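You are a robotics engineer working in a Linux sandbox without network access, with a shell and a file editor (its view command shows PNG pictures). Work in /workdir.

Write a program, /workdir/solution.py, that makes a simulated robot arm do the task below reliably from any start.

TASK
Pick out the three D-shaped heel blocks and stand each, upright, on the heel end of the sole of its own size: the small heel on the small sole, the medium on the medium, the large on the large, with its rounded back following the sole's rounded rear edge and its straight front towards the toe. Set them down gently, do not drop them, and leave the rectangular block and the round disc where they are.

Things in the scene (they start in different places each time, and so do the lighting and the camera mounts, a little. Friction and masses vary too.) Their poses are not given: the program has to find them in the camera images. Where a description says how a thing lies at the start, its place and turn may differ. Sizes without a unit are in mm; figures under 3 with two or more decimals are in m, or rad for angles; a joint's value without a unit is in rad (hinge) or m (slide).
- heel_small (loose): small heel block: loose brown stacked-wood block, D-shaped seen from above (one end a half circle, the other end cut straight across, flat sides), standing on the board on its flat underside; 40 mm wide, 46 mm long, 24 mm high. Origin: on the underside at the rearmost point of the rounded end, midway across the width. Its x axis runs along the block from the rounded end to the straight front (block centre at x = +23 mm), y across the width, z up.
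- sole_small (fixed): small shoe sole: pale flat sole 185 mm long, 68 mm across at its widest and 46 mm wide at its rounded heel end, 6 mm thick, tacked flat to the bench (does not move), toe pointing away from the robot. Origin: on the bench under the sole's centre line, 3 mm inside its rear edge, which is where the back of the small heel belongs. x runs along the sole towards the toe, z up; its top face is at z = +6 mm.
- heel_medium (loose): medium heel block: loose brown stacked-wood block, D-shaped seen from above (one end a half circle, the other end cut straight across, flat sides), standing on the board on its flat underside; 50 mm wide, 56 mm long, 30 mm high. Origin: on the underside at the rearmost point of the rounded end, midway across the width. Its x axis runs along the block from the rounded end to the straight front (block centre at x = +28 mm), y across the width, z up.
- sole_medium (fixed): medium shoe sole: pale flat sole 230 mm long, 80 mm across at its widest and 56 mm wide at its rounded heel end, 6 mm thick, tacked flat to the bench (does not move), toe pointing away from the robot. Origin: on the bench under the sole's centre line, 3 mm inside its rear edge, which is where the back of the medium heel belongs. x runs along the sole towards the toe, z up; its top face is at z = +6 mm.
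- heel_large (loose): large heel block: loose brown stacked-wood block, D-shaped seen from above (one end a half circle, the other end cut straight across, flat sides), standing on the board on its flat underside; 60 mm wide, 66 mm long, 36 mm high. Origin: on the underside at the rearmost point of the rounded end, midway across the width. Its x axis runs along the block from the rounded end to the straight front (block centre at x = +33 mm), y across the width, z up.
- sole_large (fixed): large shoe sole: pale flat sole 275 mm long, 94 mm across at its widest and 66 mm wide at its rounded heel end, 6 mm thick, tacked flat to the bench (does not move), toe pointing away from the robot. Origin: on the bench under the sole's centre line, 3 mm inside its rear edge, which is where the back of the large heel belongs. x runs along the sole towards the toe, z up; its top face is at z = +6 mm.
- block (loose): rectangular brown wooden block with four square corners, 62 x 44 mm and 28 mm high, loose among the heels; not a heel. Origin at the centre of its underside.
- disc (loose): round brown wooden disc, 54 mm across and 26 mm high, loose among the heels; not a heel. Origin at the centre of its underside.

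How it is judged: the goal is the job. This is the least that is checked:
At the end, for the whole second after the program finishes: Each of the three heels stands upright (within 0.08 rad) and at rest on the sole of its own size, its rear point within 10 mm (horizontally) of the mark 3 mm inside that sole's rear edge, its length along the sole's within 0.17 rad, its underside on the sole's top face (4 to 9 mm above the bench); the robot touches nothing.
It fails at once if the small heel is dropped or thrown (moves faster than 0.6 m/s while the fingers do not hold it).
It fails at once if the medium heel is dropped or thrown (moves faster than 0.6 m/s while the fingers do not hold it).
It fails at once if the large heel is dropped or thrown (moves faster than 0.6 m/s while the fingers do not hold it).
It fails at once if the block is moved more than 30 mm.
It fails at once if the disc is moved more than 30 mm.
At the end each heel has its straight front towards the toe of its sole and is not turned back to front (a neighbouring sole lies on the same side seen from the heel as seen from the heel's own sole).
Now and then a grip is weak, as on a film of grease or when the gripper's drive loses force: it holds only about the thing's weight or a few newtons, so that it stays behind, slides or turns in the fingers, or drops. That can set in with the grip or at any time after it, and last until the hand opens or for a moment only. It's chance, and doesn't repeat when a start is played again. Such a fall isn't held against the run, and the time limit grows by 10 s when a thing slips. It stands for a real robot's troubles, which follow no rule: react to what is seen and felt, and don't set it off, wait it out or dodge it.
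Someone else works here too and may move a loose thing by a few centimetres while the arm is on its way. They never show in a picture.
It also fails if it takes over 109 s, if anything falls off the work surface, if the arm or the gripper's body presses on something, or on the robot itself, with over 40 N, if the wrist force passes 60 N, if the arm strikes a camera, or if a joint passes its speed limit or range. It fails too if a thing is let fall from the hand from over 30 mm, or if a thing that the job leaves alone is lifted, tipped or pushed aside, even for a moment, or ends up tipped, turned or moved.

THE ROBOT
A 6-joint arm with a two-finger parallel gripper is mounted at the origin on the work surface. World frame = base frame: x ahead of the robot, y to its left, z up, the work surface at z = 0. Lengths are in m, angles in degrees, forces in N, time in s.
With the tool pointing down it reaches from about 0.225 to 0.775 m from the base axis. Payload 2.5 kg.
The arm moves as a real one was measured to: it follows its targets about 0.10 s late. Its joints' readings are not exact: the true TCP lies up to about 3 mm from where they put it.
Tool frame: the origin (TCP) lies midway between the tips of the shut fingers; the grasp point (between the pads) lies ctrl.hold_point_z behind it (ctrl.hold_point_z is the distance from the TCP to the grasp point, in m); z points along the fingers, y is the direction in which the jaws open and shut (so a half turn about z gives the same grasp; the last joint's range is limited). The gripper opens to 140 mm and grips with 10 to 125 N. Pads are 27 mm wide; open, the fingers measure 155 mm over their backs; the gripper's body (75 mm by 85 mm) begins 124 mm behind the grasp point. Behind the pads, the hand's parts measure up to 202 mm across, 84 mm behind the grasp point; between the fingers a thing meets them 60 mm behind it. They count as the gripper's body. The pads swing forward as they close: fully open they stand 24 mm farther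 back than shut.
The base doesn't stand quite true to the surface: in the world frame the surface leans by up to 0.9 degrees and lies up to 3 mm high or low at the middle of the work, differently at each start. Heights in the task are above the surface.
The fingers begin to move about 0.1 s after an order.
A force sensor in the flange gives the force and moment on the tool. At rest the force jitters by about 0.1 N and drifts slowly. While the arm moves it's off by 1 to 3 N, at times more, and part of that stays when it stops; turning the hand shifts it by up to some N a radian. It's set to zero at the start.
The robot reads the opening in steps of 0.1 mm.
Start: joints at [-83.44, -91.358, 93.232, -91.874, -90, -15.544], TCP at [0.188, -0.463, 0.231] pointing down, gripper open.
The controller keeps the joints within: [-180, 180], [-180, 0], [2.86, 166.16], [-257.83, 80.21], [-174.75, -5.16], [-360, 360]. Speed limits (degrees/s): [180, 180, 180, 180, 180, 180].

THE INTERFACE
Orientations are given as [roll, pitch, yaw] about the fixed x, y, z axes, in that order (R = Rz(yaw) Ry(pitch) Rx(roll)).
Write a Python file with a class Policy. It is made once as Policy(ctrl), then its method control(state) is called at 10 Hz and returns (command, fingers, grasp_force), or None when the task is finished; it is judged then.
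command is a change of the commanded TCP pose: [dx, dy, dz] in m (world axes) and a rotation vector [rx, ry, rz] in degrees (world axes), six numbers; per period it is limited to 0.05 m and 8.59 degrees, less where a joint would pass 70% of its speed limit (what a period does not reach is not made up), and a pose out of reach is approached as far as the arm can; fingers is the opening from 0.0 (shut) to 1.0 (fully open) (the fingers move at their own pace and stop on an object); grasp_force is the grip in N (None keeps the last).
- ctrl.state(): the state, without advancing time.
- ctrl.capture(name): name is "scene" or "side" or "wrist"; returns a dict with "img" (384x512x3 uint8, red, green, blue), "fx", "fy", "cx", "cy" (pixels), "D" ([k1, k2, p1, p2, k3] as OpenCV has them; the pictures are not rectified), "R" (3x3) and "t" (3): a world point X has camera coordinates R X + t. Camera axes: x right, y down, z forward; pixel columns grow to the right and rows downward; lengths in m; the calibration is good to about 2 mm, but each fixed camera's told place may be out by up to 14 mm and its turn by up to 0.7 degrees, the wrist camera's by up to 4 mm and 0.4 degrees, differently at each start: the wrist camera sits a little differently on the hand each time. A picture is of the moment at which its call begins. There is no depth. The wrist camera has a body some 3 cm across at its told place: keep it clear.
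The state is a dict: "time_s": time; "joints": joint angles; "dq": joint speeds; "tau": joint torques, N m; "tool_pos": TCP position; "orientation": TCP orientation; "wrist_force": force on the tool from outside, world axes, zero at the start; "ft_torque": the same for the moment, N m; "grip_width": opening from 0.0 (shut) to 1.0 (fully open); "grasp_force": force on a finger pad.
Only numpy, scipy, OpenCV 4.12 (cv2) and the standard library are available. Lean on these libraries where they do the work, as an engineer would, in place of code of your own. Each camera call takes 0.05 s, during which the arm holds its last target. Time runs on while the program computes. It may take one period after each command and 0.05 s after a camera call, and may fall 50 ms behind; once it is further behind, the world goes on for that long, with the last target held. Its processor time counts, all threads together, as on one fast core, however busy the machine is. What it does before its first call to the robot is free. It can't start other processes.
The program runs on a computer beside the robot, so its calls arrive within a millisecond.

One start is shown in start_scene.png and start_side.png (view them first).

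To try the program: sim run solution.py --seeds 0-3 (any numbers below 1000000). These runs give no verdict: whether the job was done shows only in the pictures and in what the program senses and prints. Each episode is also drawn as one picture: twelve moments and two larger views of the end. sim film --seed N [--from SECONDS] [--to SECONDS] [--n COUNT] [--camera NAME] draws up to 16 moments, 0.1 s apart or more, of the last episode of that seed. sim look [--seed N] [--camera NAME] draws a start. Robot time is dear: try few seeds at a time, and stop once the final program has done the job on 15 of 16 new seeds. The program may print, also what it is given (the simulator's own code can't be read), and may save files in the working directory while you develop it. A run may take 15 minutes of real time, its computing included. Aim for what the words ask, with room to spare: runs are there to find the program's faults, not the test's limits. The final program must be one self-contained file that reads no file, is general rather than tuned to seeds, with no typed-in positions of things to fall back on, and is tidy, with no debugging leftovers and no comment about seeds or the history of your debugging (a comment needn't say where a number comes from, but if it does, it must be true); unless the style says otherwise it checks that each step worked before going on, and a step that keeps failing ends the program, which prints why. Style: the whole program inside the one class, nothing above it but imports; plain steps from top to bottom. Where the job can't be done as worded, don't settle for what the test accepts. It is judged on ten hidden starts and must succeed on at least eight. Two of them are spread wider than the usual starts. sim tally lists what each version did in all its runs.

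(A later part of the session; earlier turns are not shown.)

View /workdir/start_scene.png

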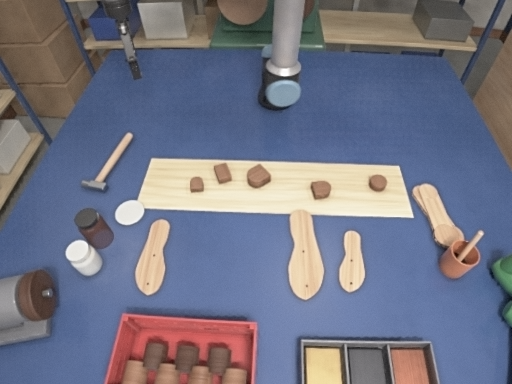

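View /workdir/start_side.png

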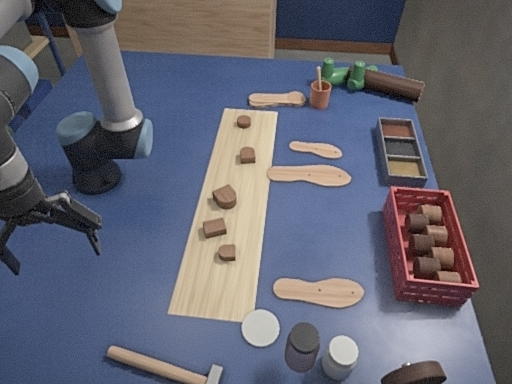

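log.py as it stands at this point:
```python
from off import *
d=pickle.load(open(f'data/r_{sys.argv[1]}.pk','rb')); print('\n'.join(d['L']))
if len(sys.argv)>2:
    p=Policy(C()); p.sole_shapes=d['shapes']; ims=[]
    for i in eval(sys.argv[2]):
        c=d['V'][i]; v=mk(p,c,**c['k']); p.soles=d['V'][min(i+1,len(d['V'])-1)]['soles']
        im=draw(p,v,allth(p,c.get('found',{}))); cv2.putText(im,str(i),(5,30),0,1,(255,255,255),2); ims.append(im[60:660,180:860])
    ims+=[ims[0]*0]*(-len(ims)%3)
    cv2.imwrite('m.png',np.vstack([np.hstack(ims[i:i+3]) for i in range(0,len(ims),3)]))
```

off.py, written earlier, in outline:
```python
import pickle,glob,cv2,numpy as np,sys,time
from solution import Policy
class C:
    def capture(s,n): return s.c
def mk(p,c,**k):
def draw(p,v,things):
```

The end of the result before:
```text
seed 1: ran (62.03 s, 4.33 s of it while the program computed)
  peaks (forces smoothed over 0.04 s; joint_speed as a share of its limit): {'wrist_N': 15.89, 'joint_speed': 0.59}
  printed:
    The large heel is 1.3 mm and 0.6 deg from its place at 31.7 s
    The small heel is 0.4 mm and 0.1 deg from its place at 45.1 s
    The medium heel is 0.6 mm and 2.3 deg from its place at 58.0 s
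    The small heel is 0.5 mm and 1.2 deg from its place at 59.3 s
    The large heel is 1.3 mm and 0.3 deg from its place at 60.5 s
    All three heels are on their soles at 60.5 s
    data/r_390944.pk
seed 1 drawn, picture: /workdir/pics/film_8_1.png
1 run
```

```bash
cd /workdir; python3 log.py 390944 "[1,5,8,11,12,13,14,15,19,20,23,24]"; python3 - <<'E'
import pickle,numpy as np
np.set_printoptions(precision=1,suppress=True,linewidth=200)
t=pickle.load(open('data/r_390944.pk','rb'))['tr']
print(t[(t[:,0]>19)&(t[:,0]<32)]*[1,1e3,1e3,1e3,1,1,1,1e3,1,1e3])
E
```

View /workdir/m.png

View /workdir/pics/film_8_1.png

```text
  3.9 plane [-3.9 10.4 -0.1] {'large': array([515.7, 286.9,   0.8,  -0.7]), 'medium': array([ 655.6, -175.7,   -4.5,   -2.6]), 'small': array([534.7,  76. ,  -1.4,   8.9])}
  9.5 v7 large [ 553.5 -121.7   -3.6  116.7] 0.83 block [ 467.5 -292.1   -5.    27.9] 0.97 small [494.2 373.1   1.8 216.5] 0.86
 15.0 v12 large [ 554.6 -120.6   -3.6  117.5] 0.92 medium [433.3  38.5  -1.4 218.4] 0.95 block [ 464.8 -291.9   -5.    28.7] 0.59 disc [425.1 191.    0.2 -20.8] 0.96 small [495.1 374.5   1.8 215.8] 0.94
 15.0 plane [-12.3   2.9   6.4] {'large': array([515.7, 286.9,   0.8,  -0.7]), 'medium': array([ 655.6, -175.7,   -2.2,   -2.6]), 'small': array([534.7,  76. ,  -0. ,   8.9])}
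 16.4 v13 disc [421.6 190.1   1.7 -21.9] 0.80 small [493.  375.4   1.3 217.7] 0.78
 17.7 v14 large [ 551.7 -121.6   -0.8  119.2] 0.77 small [496.8 374.1   1.3 216.9] 0.89 medium [430.1  36.    1.2 218.1] 0.90
 19.2 v15 large [ 555.  -118.7   -0.8  118.1] 0.80
 21.6 v16 large [ 556.  -125.4   -0.9  117.1] 0.96
 22.6 v17 large [ 555.4 -126.2   -0.9  116.6] 0.93
 24.5 lower False z-goal 0.0
 24.9 v18 inhand large [-3. -0. -7.  0.] [-2.7  2.2 -7.   1. ] w 59.0
 28.0 v19 inhand large [-2.7  2.2 -7.   1. ] [-2.7  2.2 -7.   1. ] w 58.5
 30.2 lower True z-goal 11.2
 31.7 v20 large [515.3 285.8   6.8  -1. ] 0.96 disc [421.5 190.2   1.7 -18.7] 0.81 small [493.1 375.3   1.3 216.9] 0.79
 34.4 v21 large [519.1 281.4   6.7  -0.4] 0.84 small [496.8 370.2   1.3 215.2] 0.97
 35.5 v22 large [518.5 281.    6.7  -0.6] 0.85 small [497.6 369.4   1.3 215.3] 0.82
 37.2 lower False z-goal 0.0
 37.6 v23 inhand small [-3.  0. -7.  0.] [-1.6  3.6 -7.  -1.1] w 38.6
 41.2 v24 inhand small [-1.6  3.6 -7.  -1.1] [-1.9  3.3 -7.  -1. ] w 38.6
 43.6 lower True z-goal 8.2
 45.1 v25 large [517.7 284.6   6.8   0.2] 0.85 medium [430.1  36.2   1.2 218. ] 0.91 small [535.7  73.9   5.9   9.1] 0.90
 47.8 v26 medium [436.6  30.7   1.1 217.5] 0.98
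 48.7 v27 medium [437.9  31.1   1.1 218.1] 0.72
 50.4 lower False z-goal 0.0
 50.8 v28 inhand medium [-3.  0. -7.  0.] [-3.  0. -7.  0.] w 48.9
 54.2 v29 inhand medium [-3.  0. -7.  0.] [-3.6  3.2 -7.   0.1] w 48.9
 56.5 lower True z-goal 8.0
 58.0 v30 medium [ 661.5 -176.4    3.6  359.4] 0.75
 59.3 v31 large [517.8 284.6   6.8  -0.3] 0.80 small [535.9  73.9   5.9  10.2] 0.90
 60.5 v32 large [515.3 285.9   6.8  -0.8] 0.94 disc [421.8 190.1   1.7   5. ] 0.83 small [533.   74.1   6.    9.7] 0.96
[[  19.   650.2 -164.8 ...  140.     0.   127.8]
 [  19.1  654.7 -174.3 ...  140.     0.   127.8]
 [  19.2  655.4 -175.7 ...  140.     0.   127.3]
 ...
 [  31.5  514.9  285.  ...  140.     0.   130.8]
 [  31.6  514.6  285.2 ...  140.     0.   130.8]
 [  31.7  514.3  285.2 ...  140.     0.   130.4]]
```

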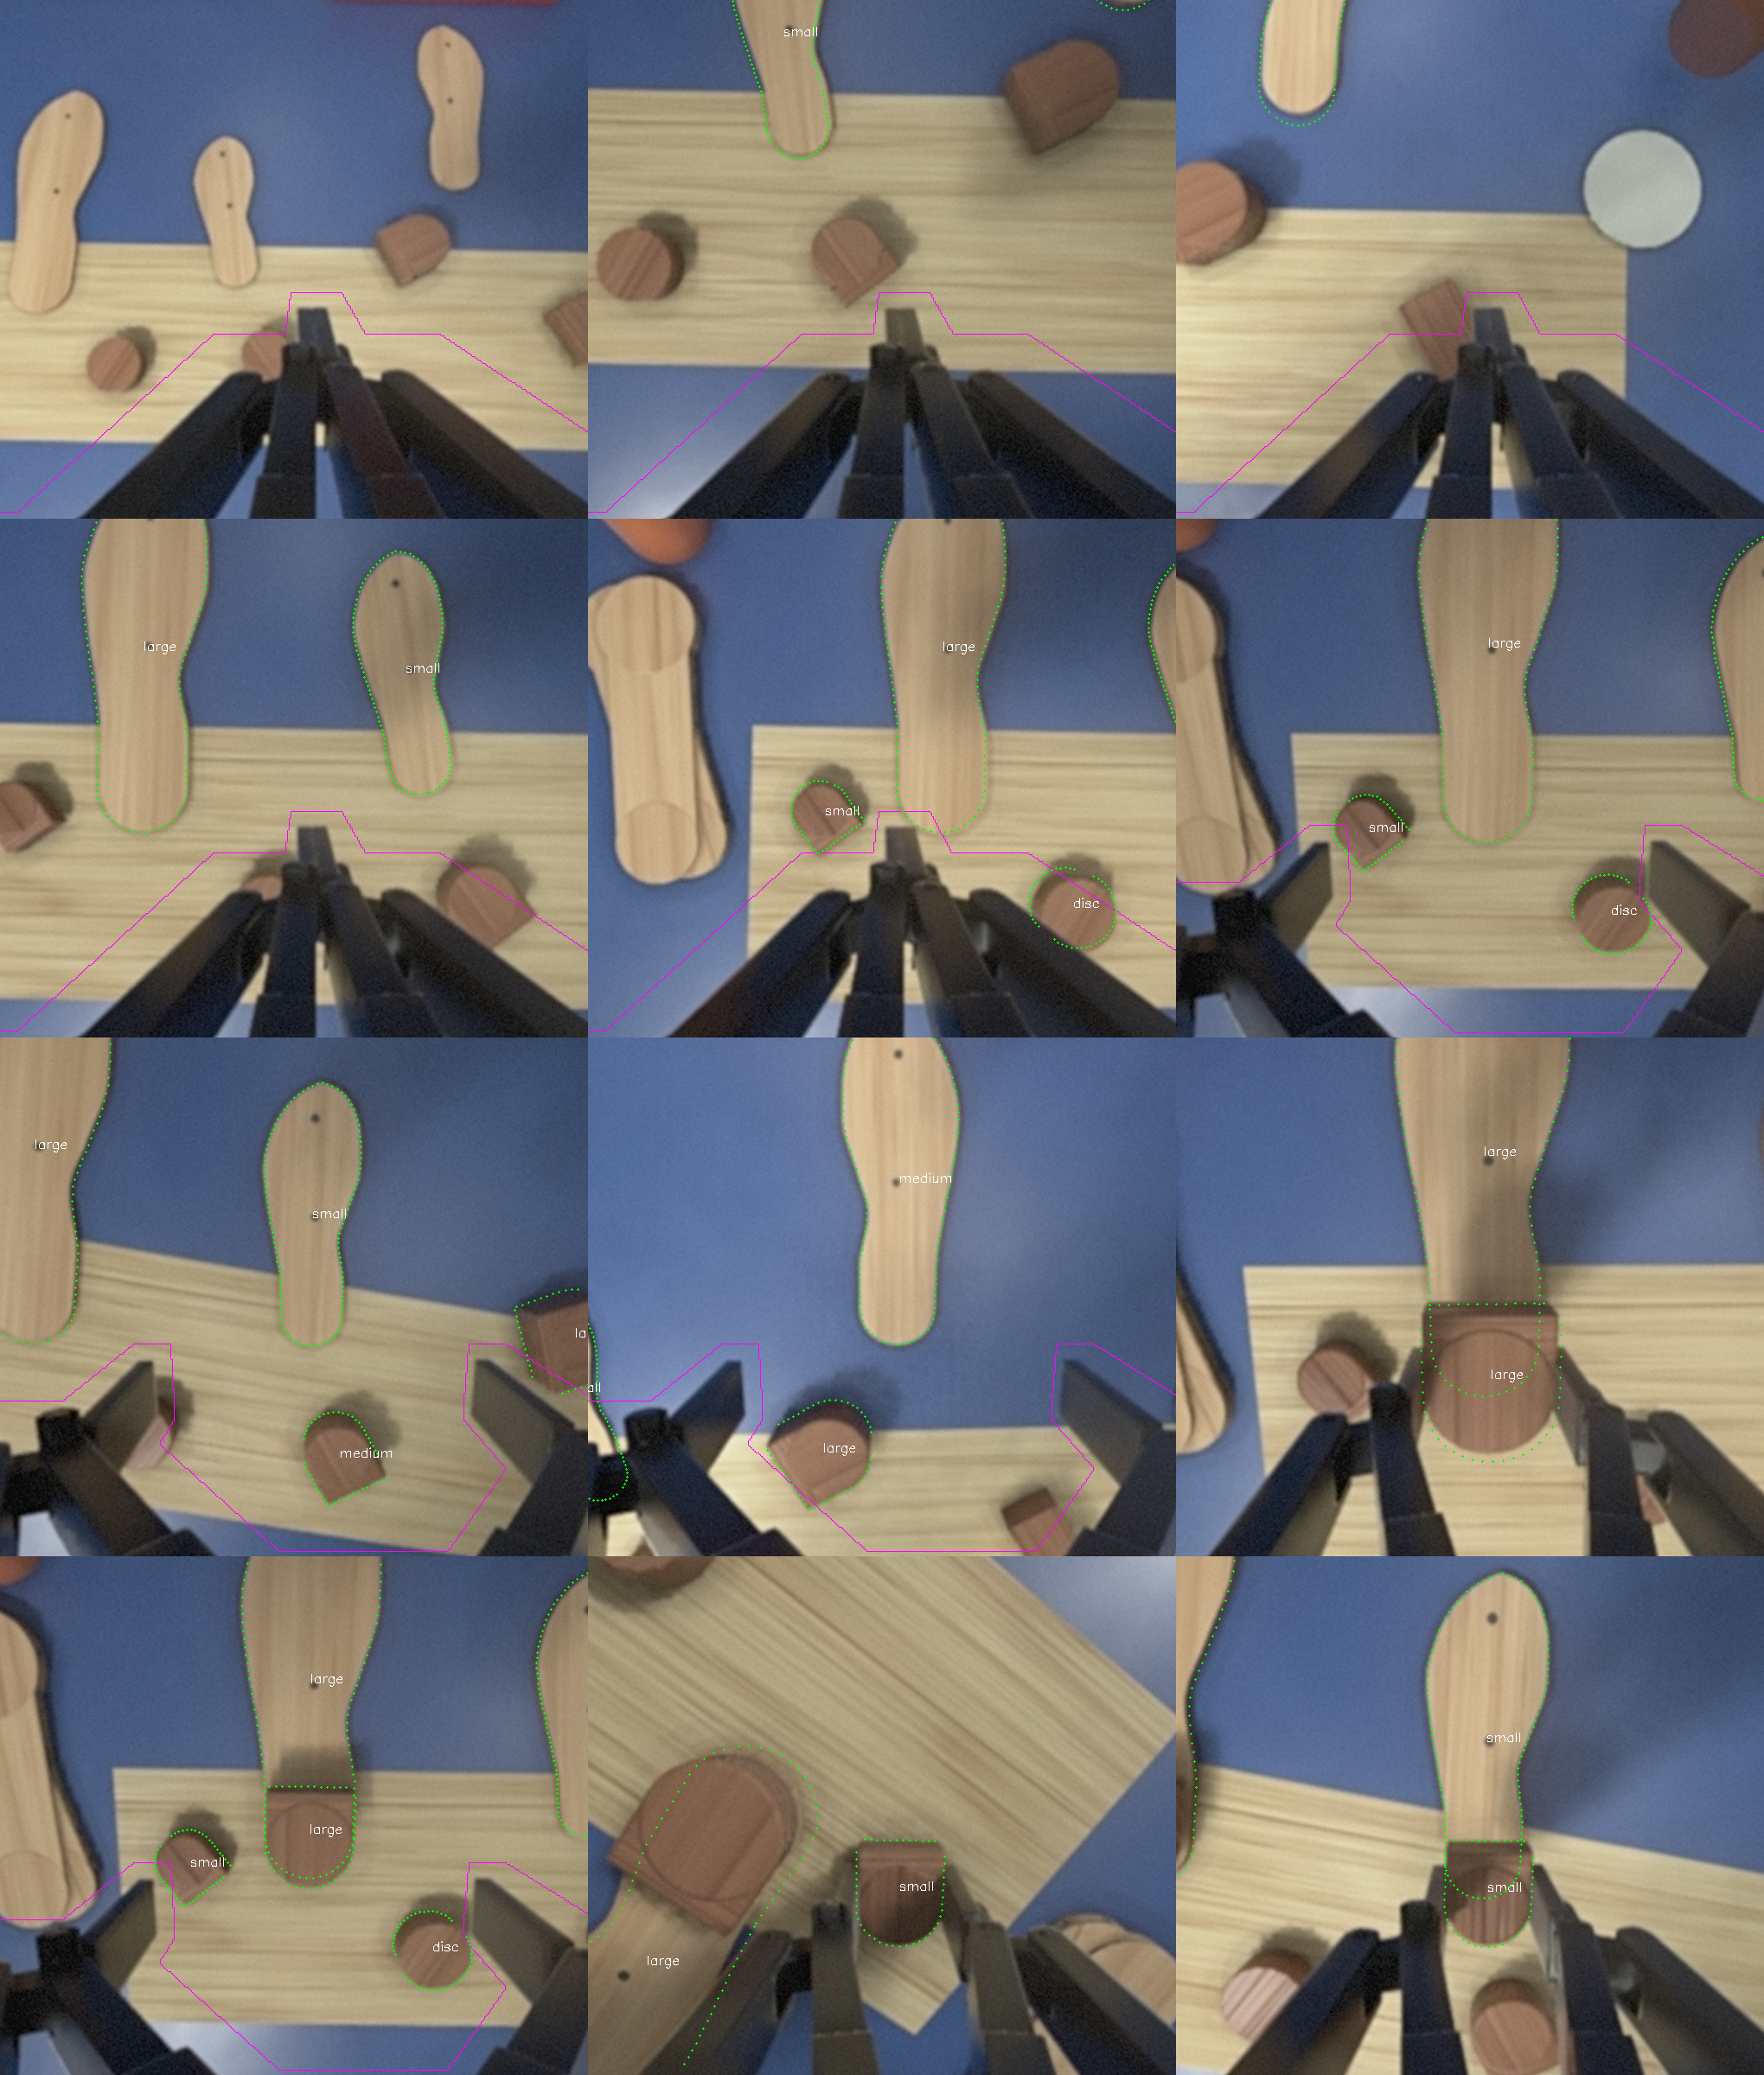

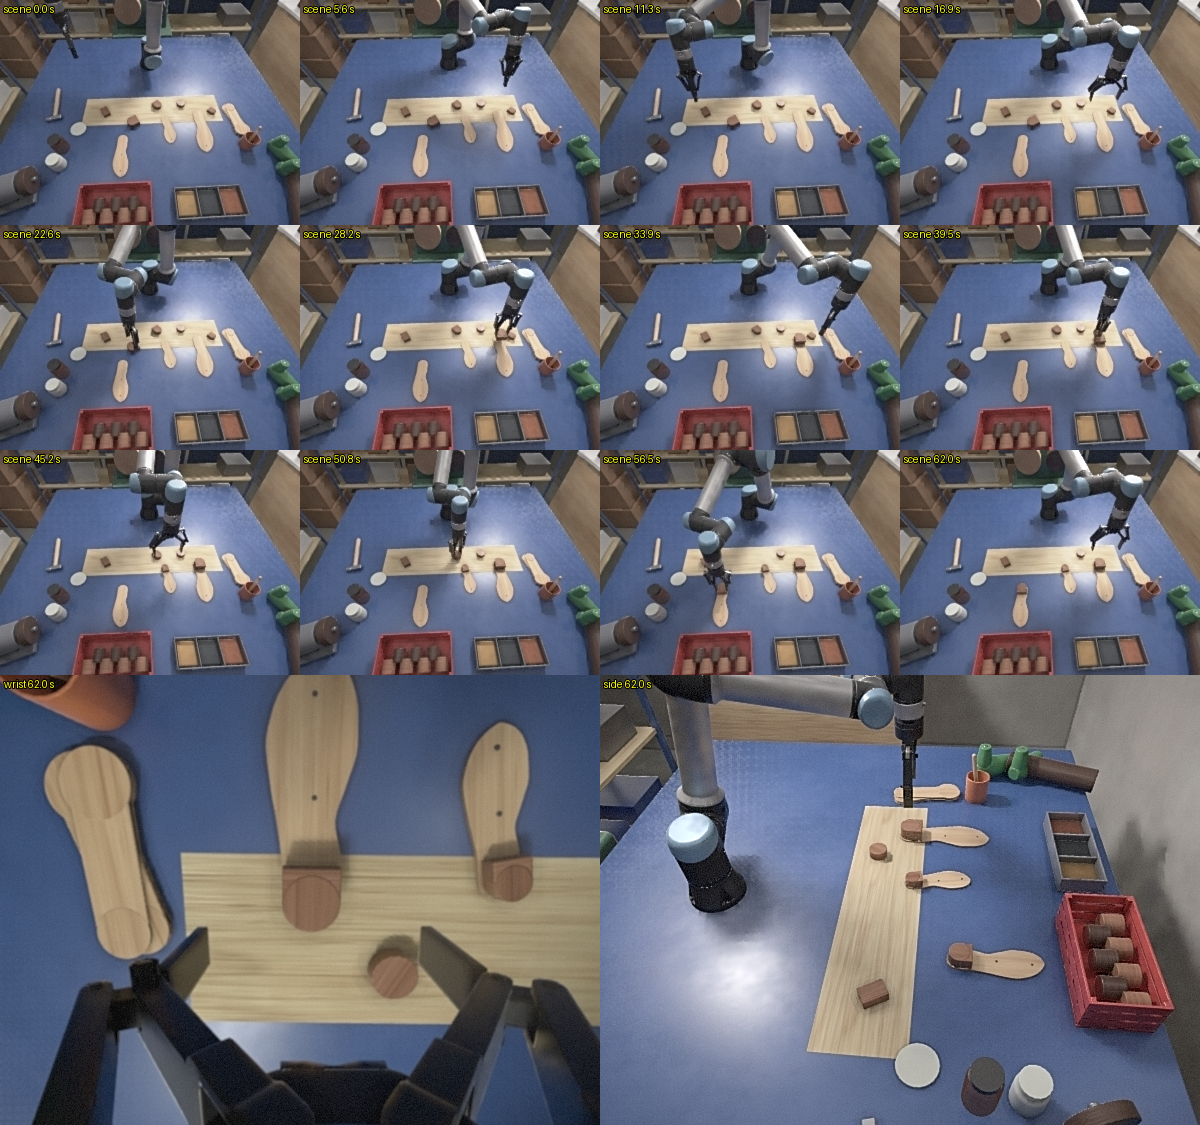

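```bash
cd /workdir; python3 - <<'E'
from off import *
np.set_printoptions(precision=2,threshold=100000)
d=pickle.load(open('data/r_390944.pk','rb'));t=d['tr']
print((t[(t[:,0]>23.5)&(t[:,0]<31)]*[1,1e3,1e3,1e3,1,1,1,1e3,1,1e3])[:,[0,3,4,5,6,7,8,9]])
p=Policy(C()); p.sole_shapes=d['shapes']; p.soles=d['V'][5]['soles']; p.plane=d['V'][5]['plane']
V=[mk(p,c) for c in d['V'][3:8]]
for n,q in (('medium',[.433,.038,-.001,3.8]),('disc',[.425,.19,0,0])):
    print(n,[v['eye'] for v in p.views_of(np.array(q[:3])+[0,0,.022],V)])
    for v in V: print(p.fit(p.block_shapes[n],q,[v],.01))
    print(p.fit(p.block_shapes[n],q,p.views_of(np.array(q[:3])+[0,0,.022],V)[:2],.014,True))
red,g=p.top_view(V,'red',.022,.004)
cv2.imwrite('m0.png',np.vstack([cv2.resize(cv2.applyColorMap(np.clip((red.filled(-1)+.2)*255/.4,0,255).astype(np.uint8),cv2.COLORMAP_TURBO),(1200,800)),np.hstack([cv2.resize(d['V'][i]['img'][150:270,200:320,::-1],(400,400),interpolation=cv2.INTER_CUBIC) for i in (18,19,28)])]))
E
```

View /workdir/m0.png

```text
[[23.51 37.7  -7.64 10.34  0.33 90.    0.   30.12]
 [23.61 33.7  -7.76 10.32  0.4  90.    0.   26.12]
 [23.71 29.69 -7.25 10.15  0.22 90.    0.   22.12]
 [23.81 25.72 -7.63  9.52  0.38 90.    0.   18.12]
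 [23.91 21.7  -7.93 10.58 -0.05 90.    0.   14.12]
 [24.01 17.71 -7.94 10.85  0.42 90.    0.   10.12]
 [24.11 13.72 -8.12 10.19  0.22 90.    0.    6.12]
 [24.21  9.72 -7.87 10.27  0.4  90.    0.    6.12]
 [24.31  6.63 -7.98 10.23 -0.07 90.    0.    6.12]
 [24.41  6.13 -8.15 10.57  0.04 90.    0.    6.12]
 [24.51  6.11 -8.05 10.66  0.15 90.    0.    6.12]
 [24.61  6.12 -7.96 10.47  0.36 90.    0.    6.12]
 [24.71  6.13 -8.16 10.45 -0.16 67.62  0.    6.12]
 [24.81  6.35 -7.37 10.52  2.98 59.   25.98  6.12]
 [24.91  6.35 -7.61 10.45  2.56 59.   25.99  9.56]
 [25.06  6.93 -8.08 10.59 -1.71 59.   25.72 16.44]
 [25.16 10.62 -7.56 10.53 -1.32 59.   25.72 26.76]
 [25.26 17.83 -7.49 10.47 -1.78 59.   25.72 40.52]
 [25.36 28.49 -7.6  10.77 -2.69 59.   25.72 50.84]
 [25.46 41.03 -7.73  9.95 -1.16 59.   25.72 57.72]
 [25.56 51.   -7.7  10.14 -1.47 59.   25.72 61.16]
 [25.66 57.54 -7.68 10.23 -0.97 59.   25.72 61.16]
 [25.76 60.63 -7.34 10.24 -0.81 59.   25.72 61.16]
 [25.86 61.07 -7.61 10.6  -1.21 59.   25.72 61.19]
 [25.96 61.06 -6.63  9.1  -0.66 59.   25.72 61.24]
 [26.06 61.03 -5.88  8.9  -1.15 59.   25.71 61.33]
 [26.16 61.12 -7.36  9.45 -1.04 59.   25.7  61.44]
 [26.26 61.22 -5.78  9.53 -1.13 59.   25.69 61.55]
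 [26.36 61.34 -5.95 11.02 -1.56 59.   25.68 61.66]
 [26.46 61.49 -5.01 12.32 -1.29 59.   25.68 61.78]
 [26.56 61.62 -5.47 11.82 -2.01 59.   25.68 61.89]
 [26.66 61.73 -3.02 11.63 -0.89 59.   25.68 62.  ]
 [26.76 61.83 -2.13 11.32 -0.22 59.   25.68 62.11]
 [26.86 61.95 -2.02 11.36 -0.46 59.   25.68 62.22]
 [26.96 62.07 -1.35 11.65  0.34 59.   25.68 62.34]
 [27.06 62.14 -0.08 11.55 -0.7  59.   25.67 62.45]
 [27.16 62.29  1.3  10.    0.41 59.63  7.65 62.56]
 [27.26 62.41  1.19  8.88 -0.01 58.5  33.64 62.67]
 [27.36 62.53  1.19  8.39 -1.69 58.5  33.67 62.76]
 [27.46 62.64  1.42  8.48 -2.42 58.5  33.68 62.81]
 [27.56 62.68  3.01  7.89 -1.08 58.5  33.69 62.84]
 [27.66 62.76  2.38  6.98 -1.18 58.5  33.69 62.84]
 [27.76 62.73  2.28  7.6  -0.71 58.5  33.69 62.84]
 [27.86 62.72  2.85  7.16 -0.81 58.5  33.69 62.84]
 [27.96 62.73  2.85  7.28 -0.83 58.5  33.69 60.59]
 [28.11 62.23  3.12  7.18 -0.54 58.5  33.69 56.09]
 [28.21 59.76  3.19  7.44 -1.01 58.5  33.69 49.33]
 [28.31 54.98  2.83  7.03 -0.36 58.5  33.69 42.58]
 [28.41 48.54  2.36  6.29 -1.19 58.5  33.69 38.08]
 [28.51 42.31  3.09  6.98 -0.35 58.5  33.69 35.83]
 [28.61 38.07  3.07  6.75 -1.08 58.5  33.69 35.83]
 [28.71 36.    2.47  7.08 -1.62 58.5  33.69 35.83]
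 [28.81 35.73  2.89  6.77 -1.13 58.5  33.69 34.33]
 [28.91 35.39  2.95  7.06 -1.13 58.5  33.69 32.83]
 [29.01 34.07  3.28  7.61 -0.53 58.5  33.69 31.33]
 [29.11 32.59  3.41  7.67 -1.27 58.5  33.69 29.83]
 [29.21 31.07  2.9   7.38 -1.1  58.5  33.69 28.33]
 [29.31 29.58  2.02  7.06 -0.39 58.5  33.69 26.83]
 [29.41 28.08  2.45  7.29 -0.85 58.5  33.69 25.33]
 [29.51 26.58  2.73  7.38 -0.25 58.5  33.69 23.83]
 [29.61 25.08  3.04  6.99 -0.37 58.5  33.69 22.33]
 [29.71 23.57  3.03  6.72 -0.34 58.5  33.69 20.83]
 [29.81 22.08  2.16  6.63 -0.97 58.5  33.69 19.33]
 [29.91 20.59  2.86  6.77 -0.99 58.5  33.69 17.83]
 [30.01 19.09  2.79  7.04 -0.18 58.5  33.69 16.33]
 [30.11 18.   -0.42  6.25 13.53 58.5  34.85 18.  ]
 [30.21 18.05  1.93  7.06  9.4  58.5  34.54 18.  ]
 [30.31 18.17  2.52  7.47  1.46 58.5  33.87 18.  ]
 [30.41 18.03  2.55  7.64  0.36 75.62  0.   21.99]
 [30.51 18.92  3.01  7.51 -0.43 76.    0.   29.95]
 [30.61 23.31  2.89  7.24 -0.21 76.    0.   41.9 ]
 [30.71 31.65  2.14  7.19 -0.46 76.    0.   53.85]
 [30.81 43.08  2.28  5.75  0.68 76.    0.   61.82]
 [30.91 54.14  3.23  6.93 -0.13 76.    0.   65.8 ]]
medium [array([0.41, 0.01, 0.37]), array([0.41, 0.17, 0.37]), array([ 0.41, -0.15,  0.37])]
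(array([ 0.43,  0.03, -0.  ,  3.78]), np.float64(0.6159854733371279))
(array([ 0.43,  0.03, -0.  ,  3.78]), np.float64(0.9054337274456487))
(array([ 0.43,  0.03, -0.  ,  3.79]), np.float64(0.9836215151160442))
(array([ 0.43,  0.04, -0.  ,  3.8 ]), np.float64(0.9646229589680528))
(array([ 0.44,  0.04, -0.  ,  3.81]), 0.0)
(array([0.43, 0.03, 0.  , 3.79]), np.float64(0.7998424169003716))
disc [array([0.41, 0.33, 0.37]), array([0.41, 0.01, 0.37])]
(array([ 0.42,  0.19, -0.  , -0.36]), np.float64(0.8994657300412991))
(array([ 0.42,  0.19, -0.  , -0.17]), np.float64(0.933130481800483))
(array([ 0.43,  0.19, -0.  , -0.22]), np.float64(0.9384234384514821))
(array([0.42, 0.19, 0.  , 0.  ]), 0.0)
(array([0.42, 0.19, 0.  , 0.  ]), 0.0)
(array([ 0.42,  0.19,  0.  , -0.37]), np.float64(0.6360835257431471))
```

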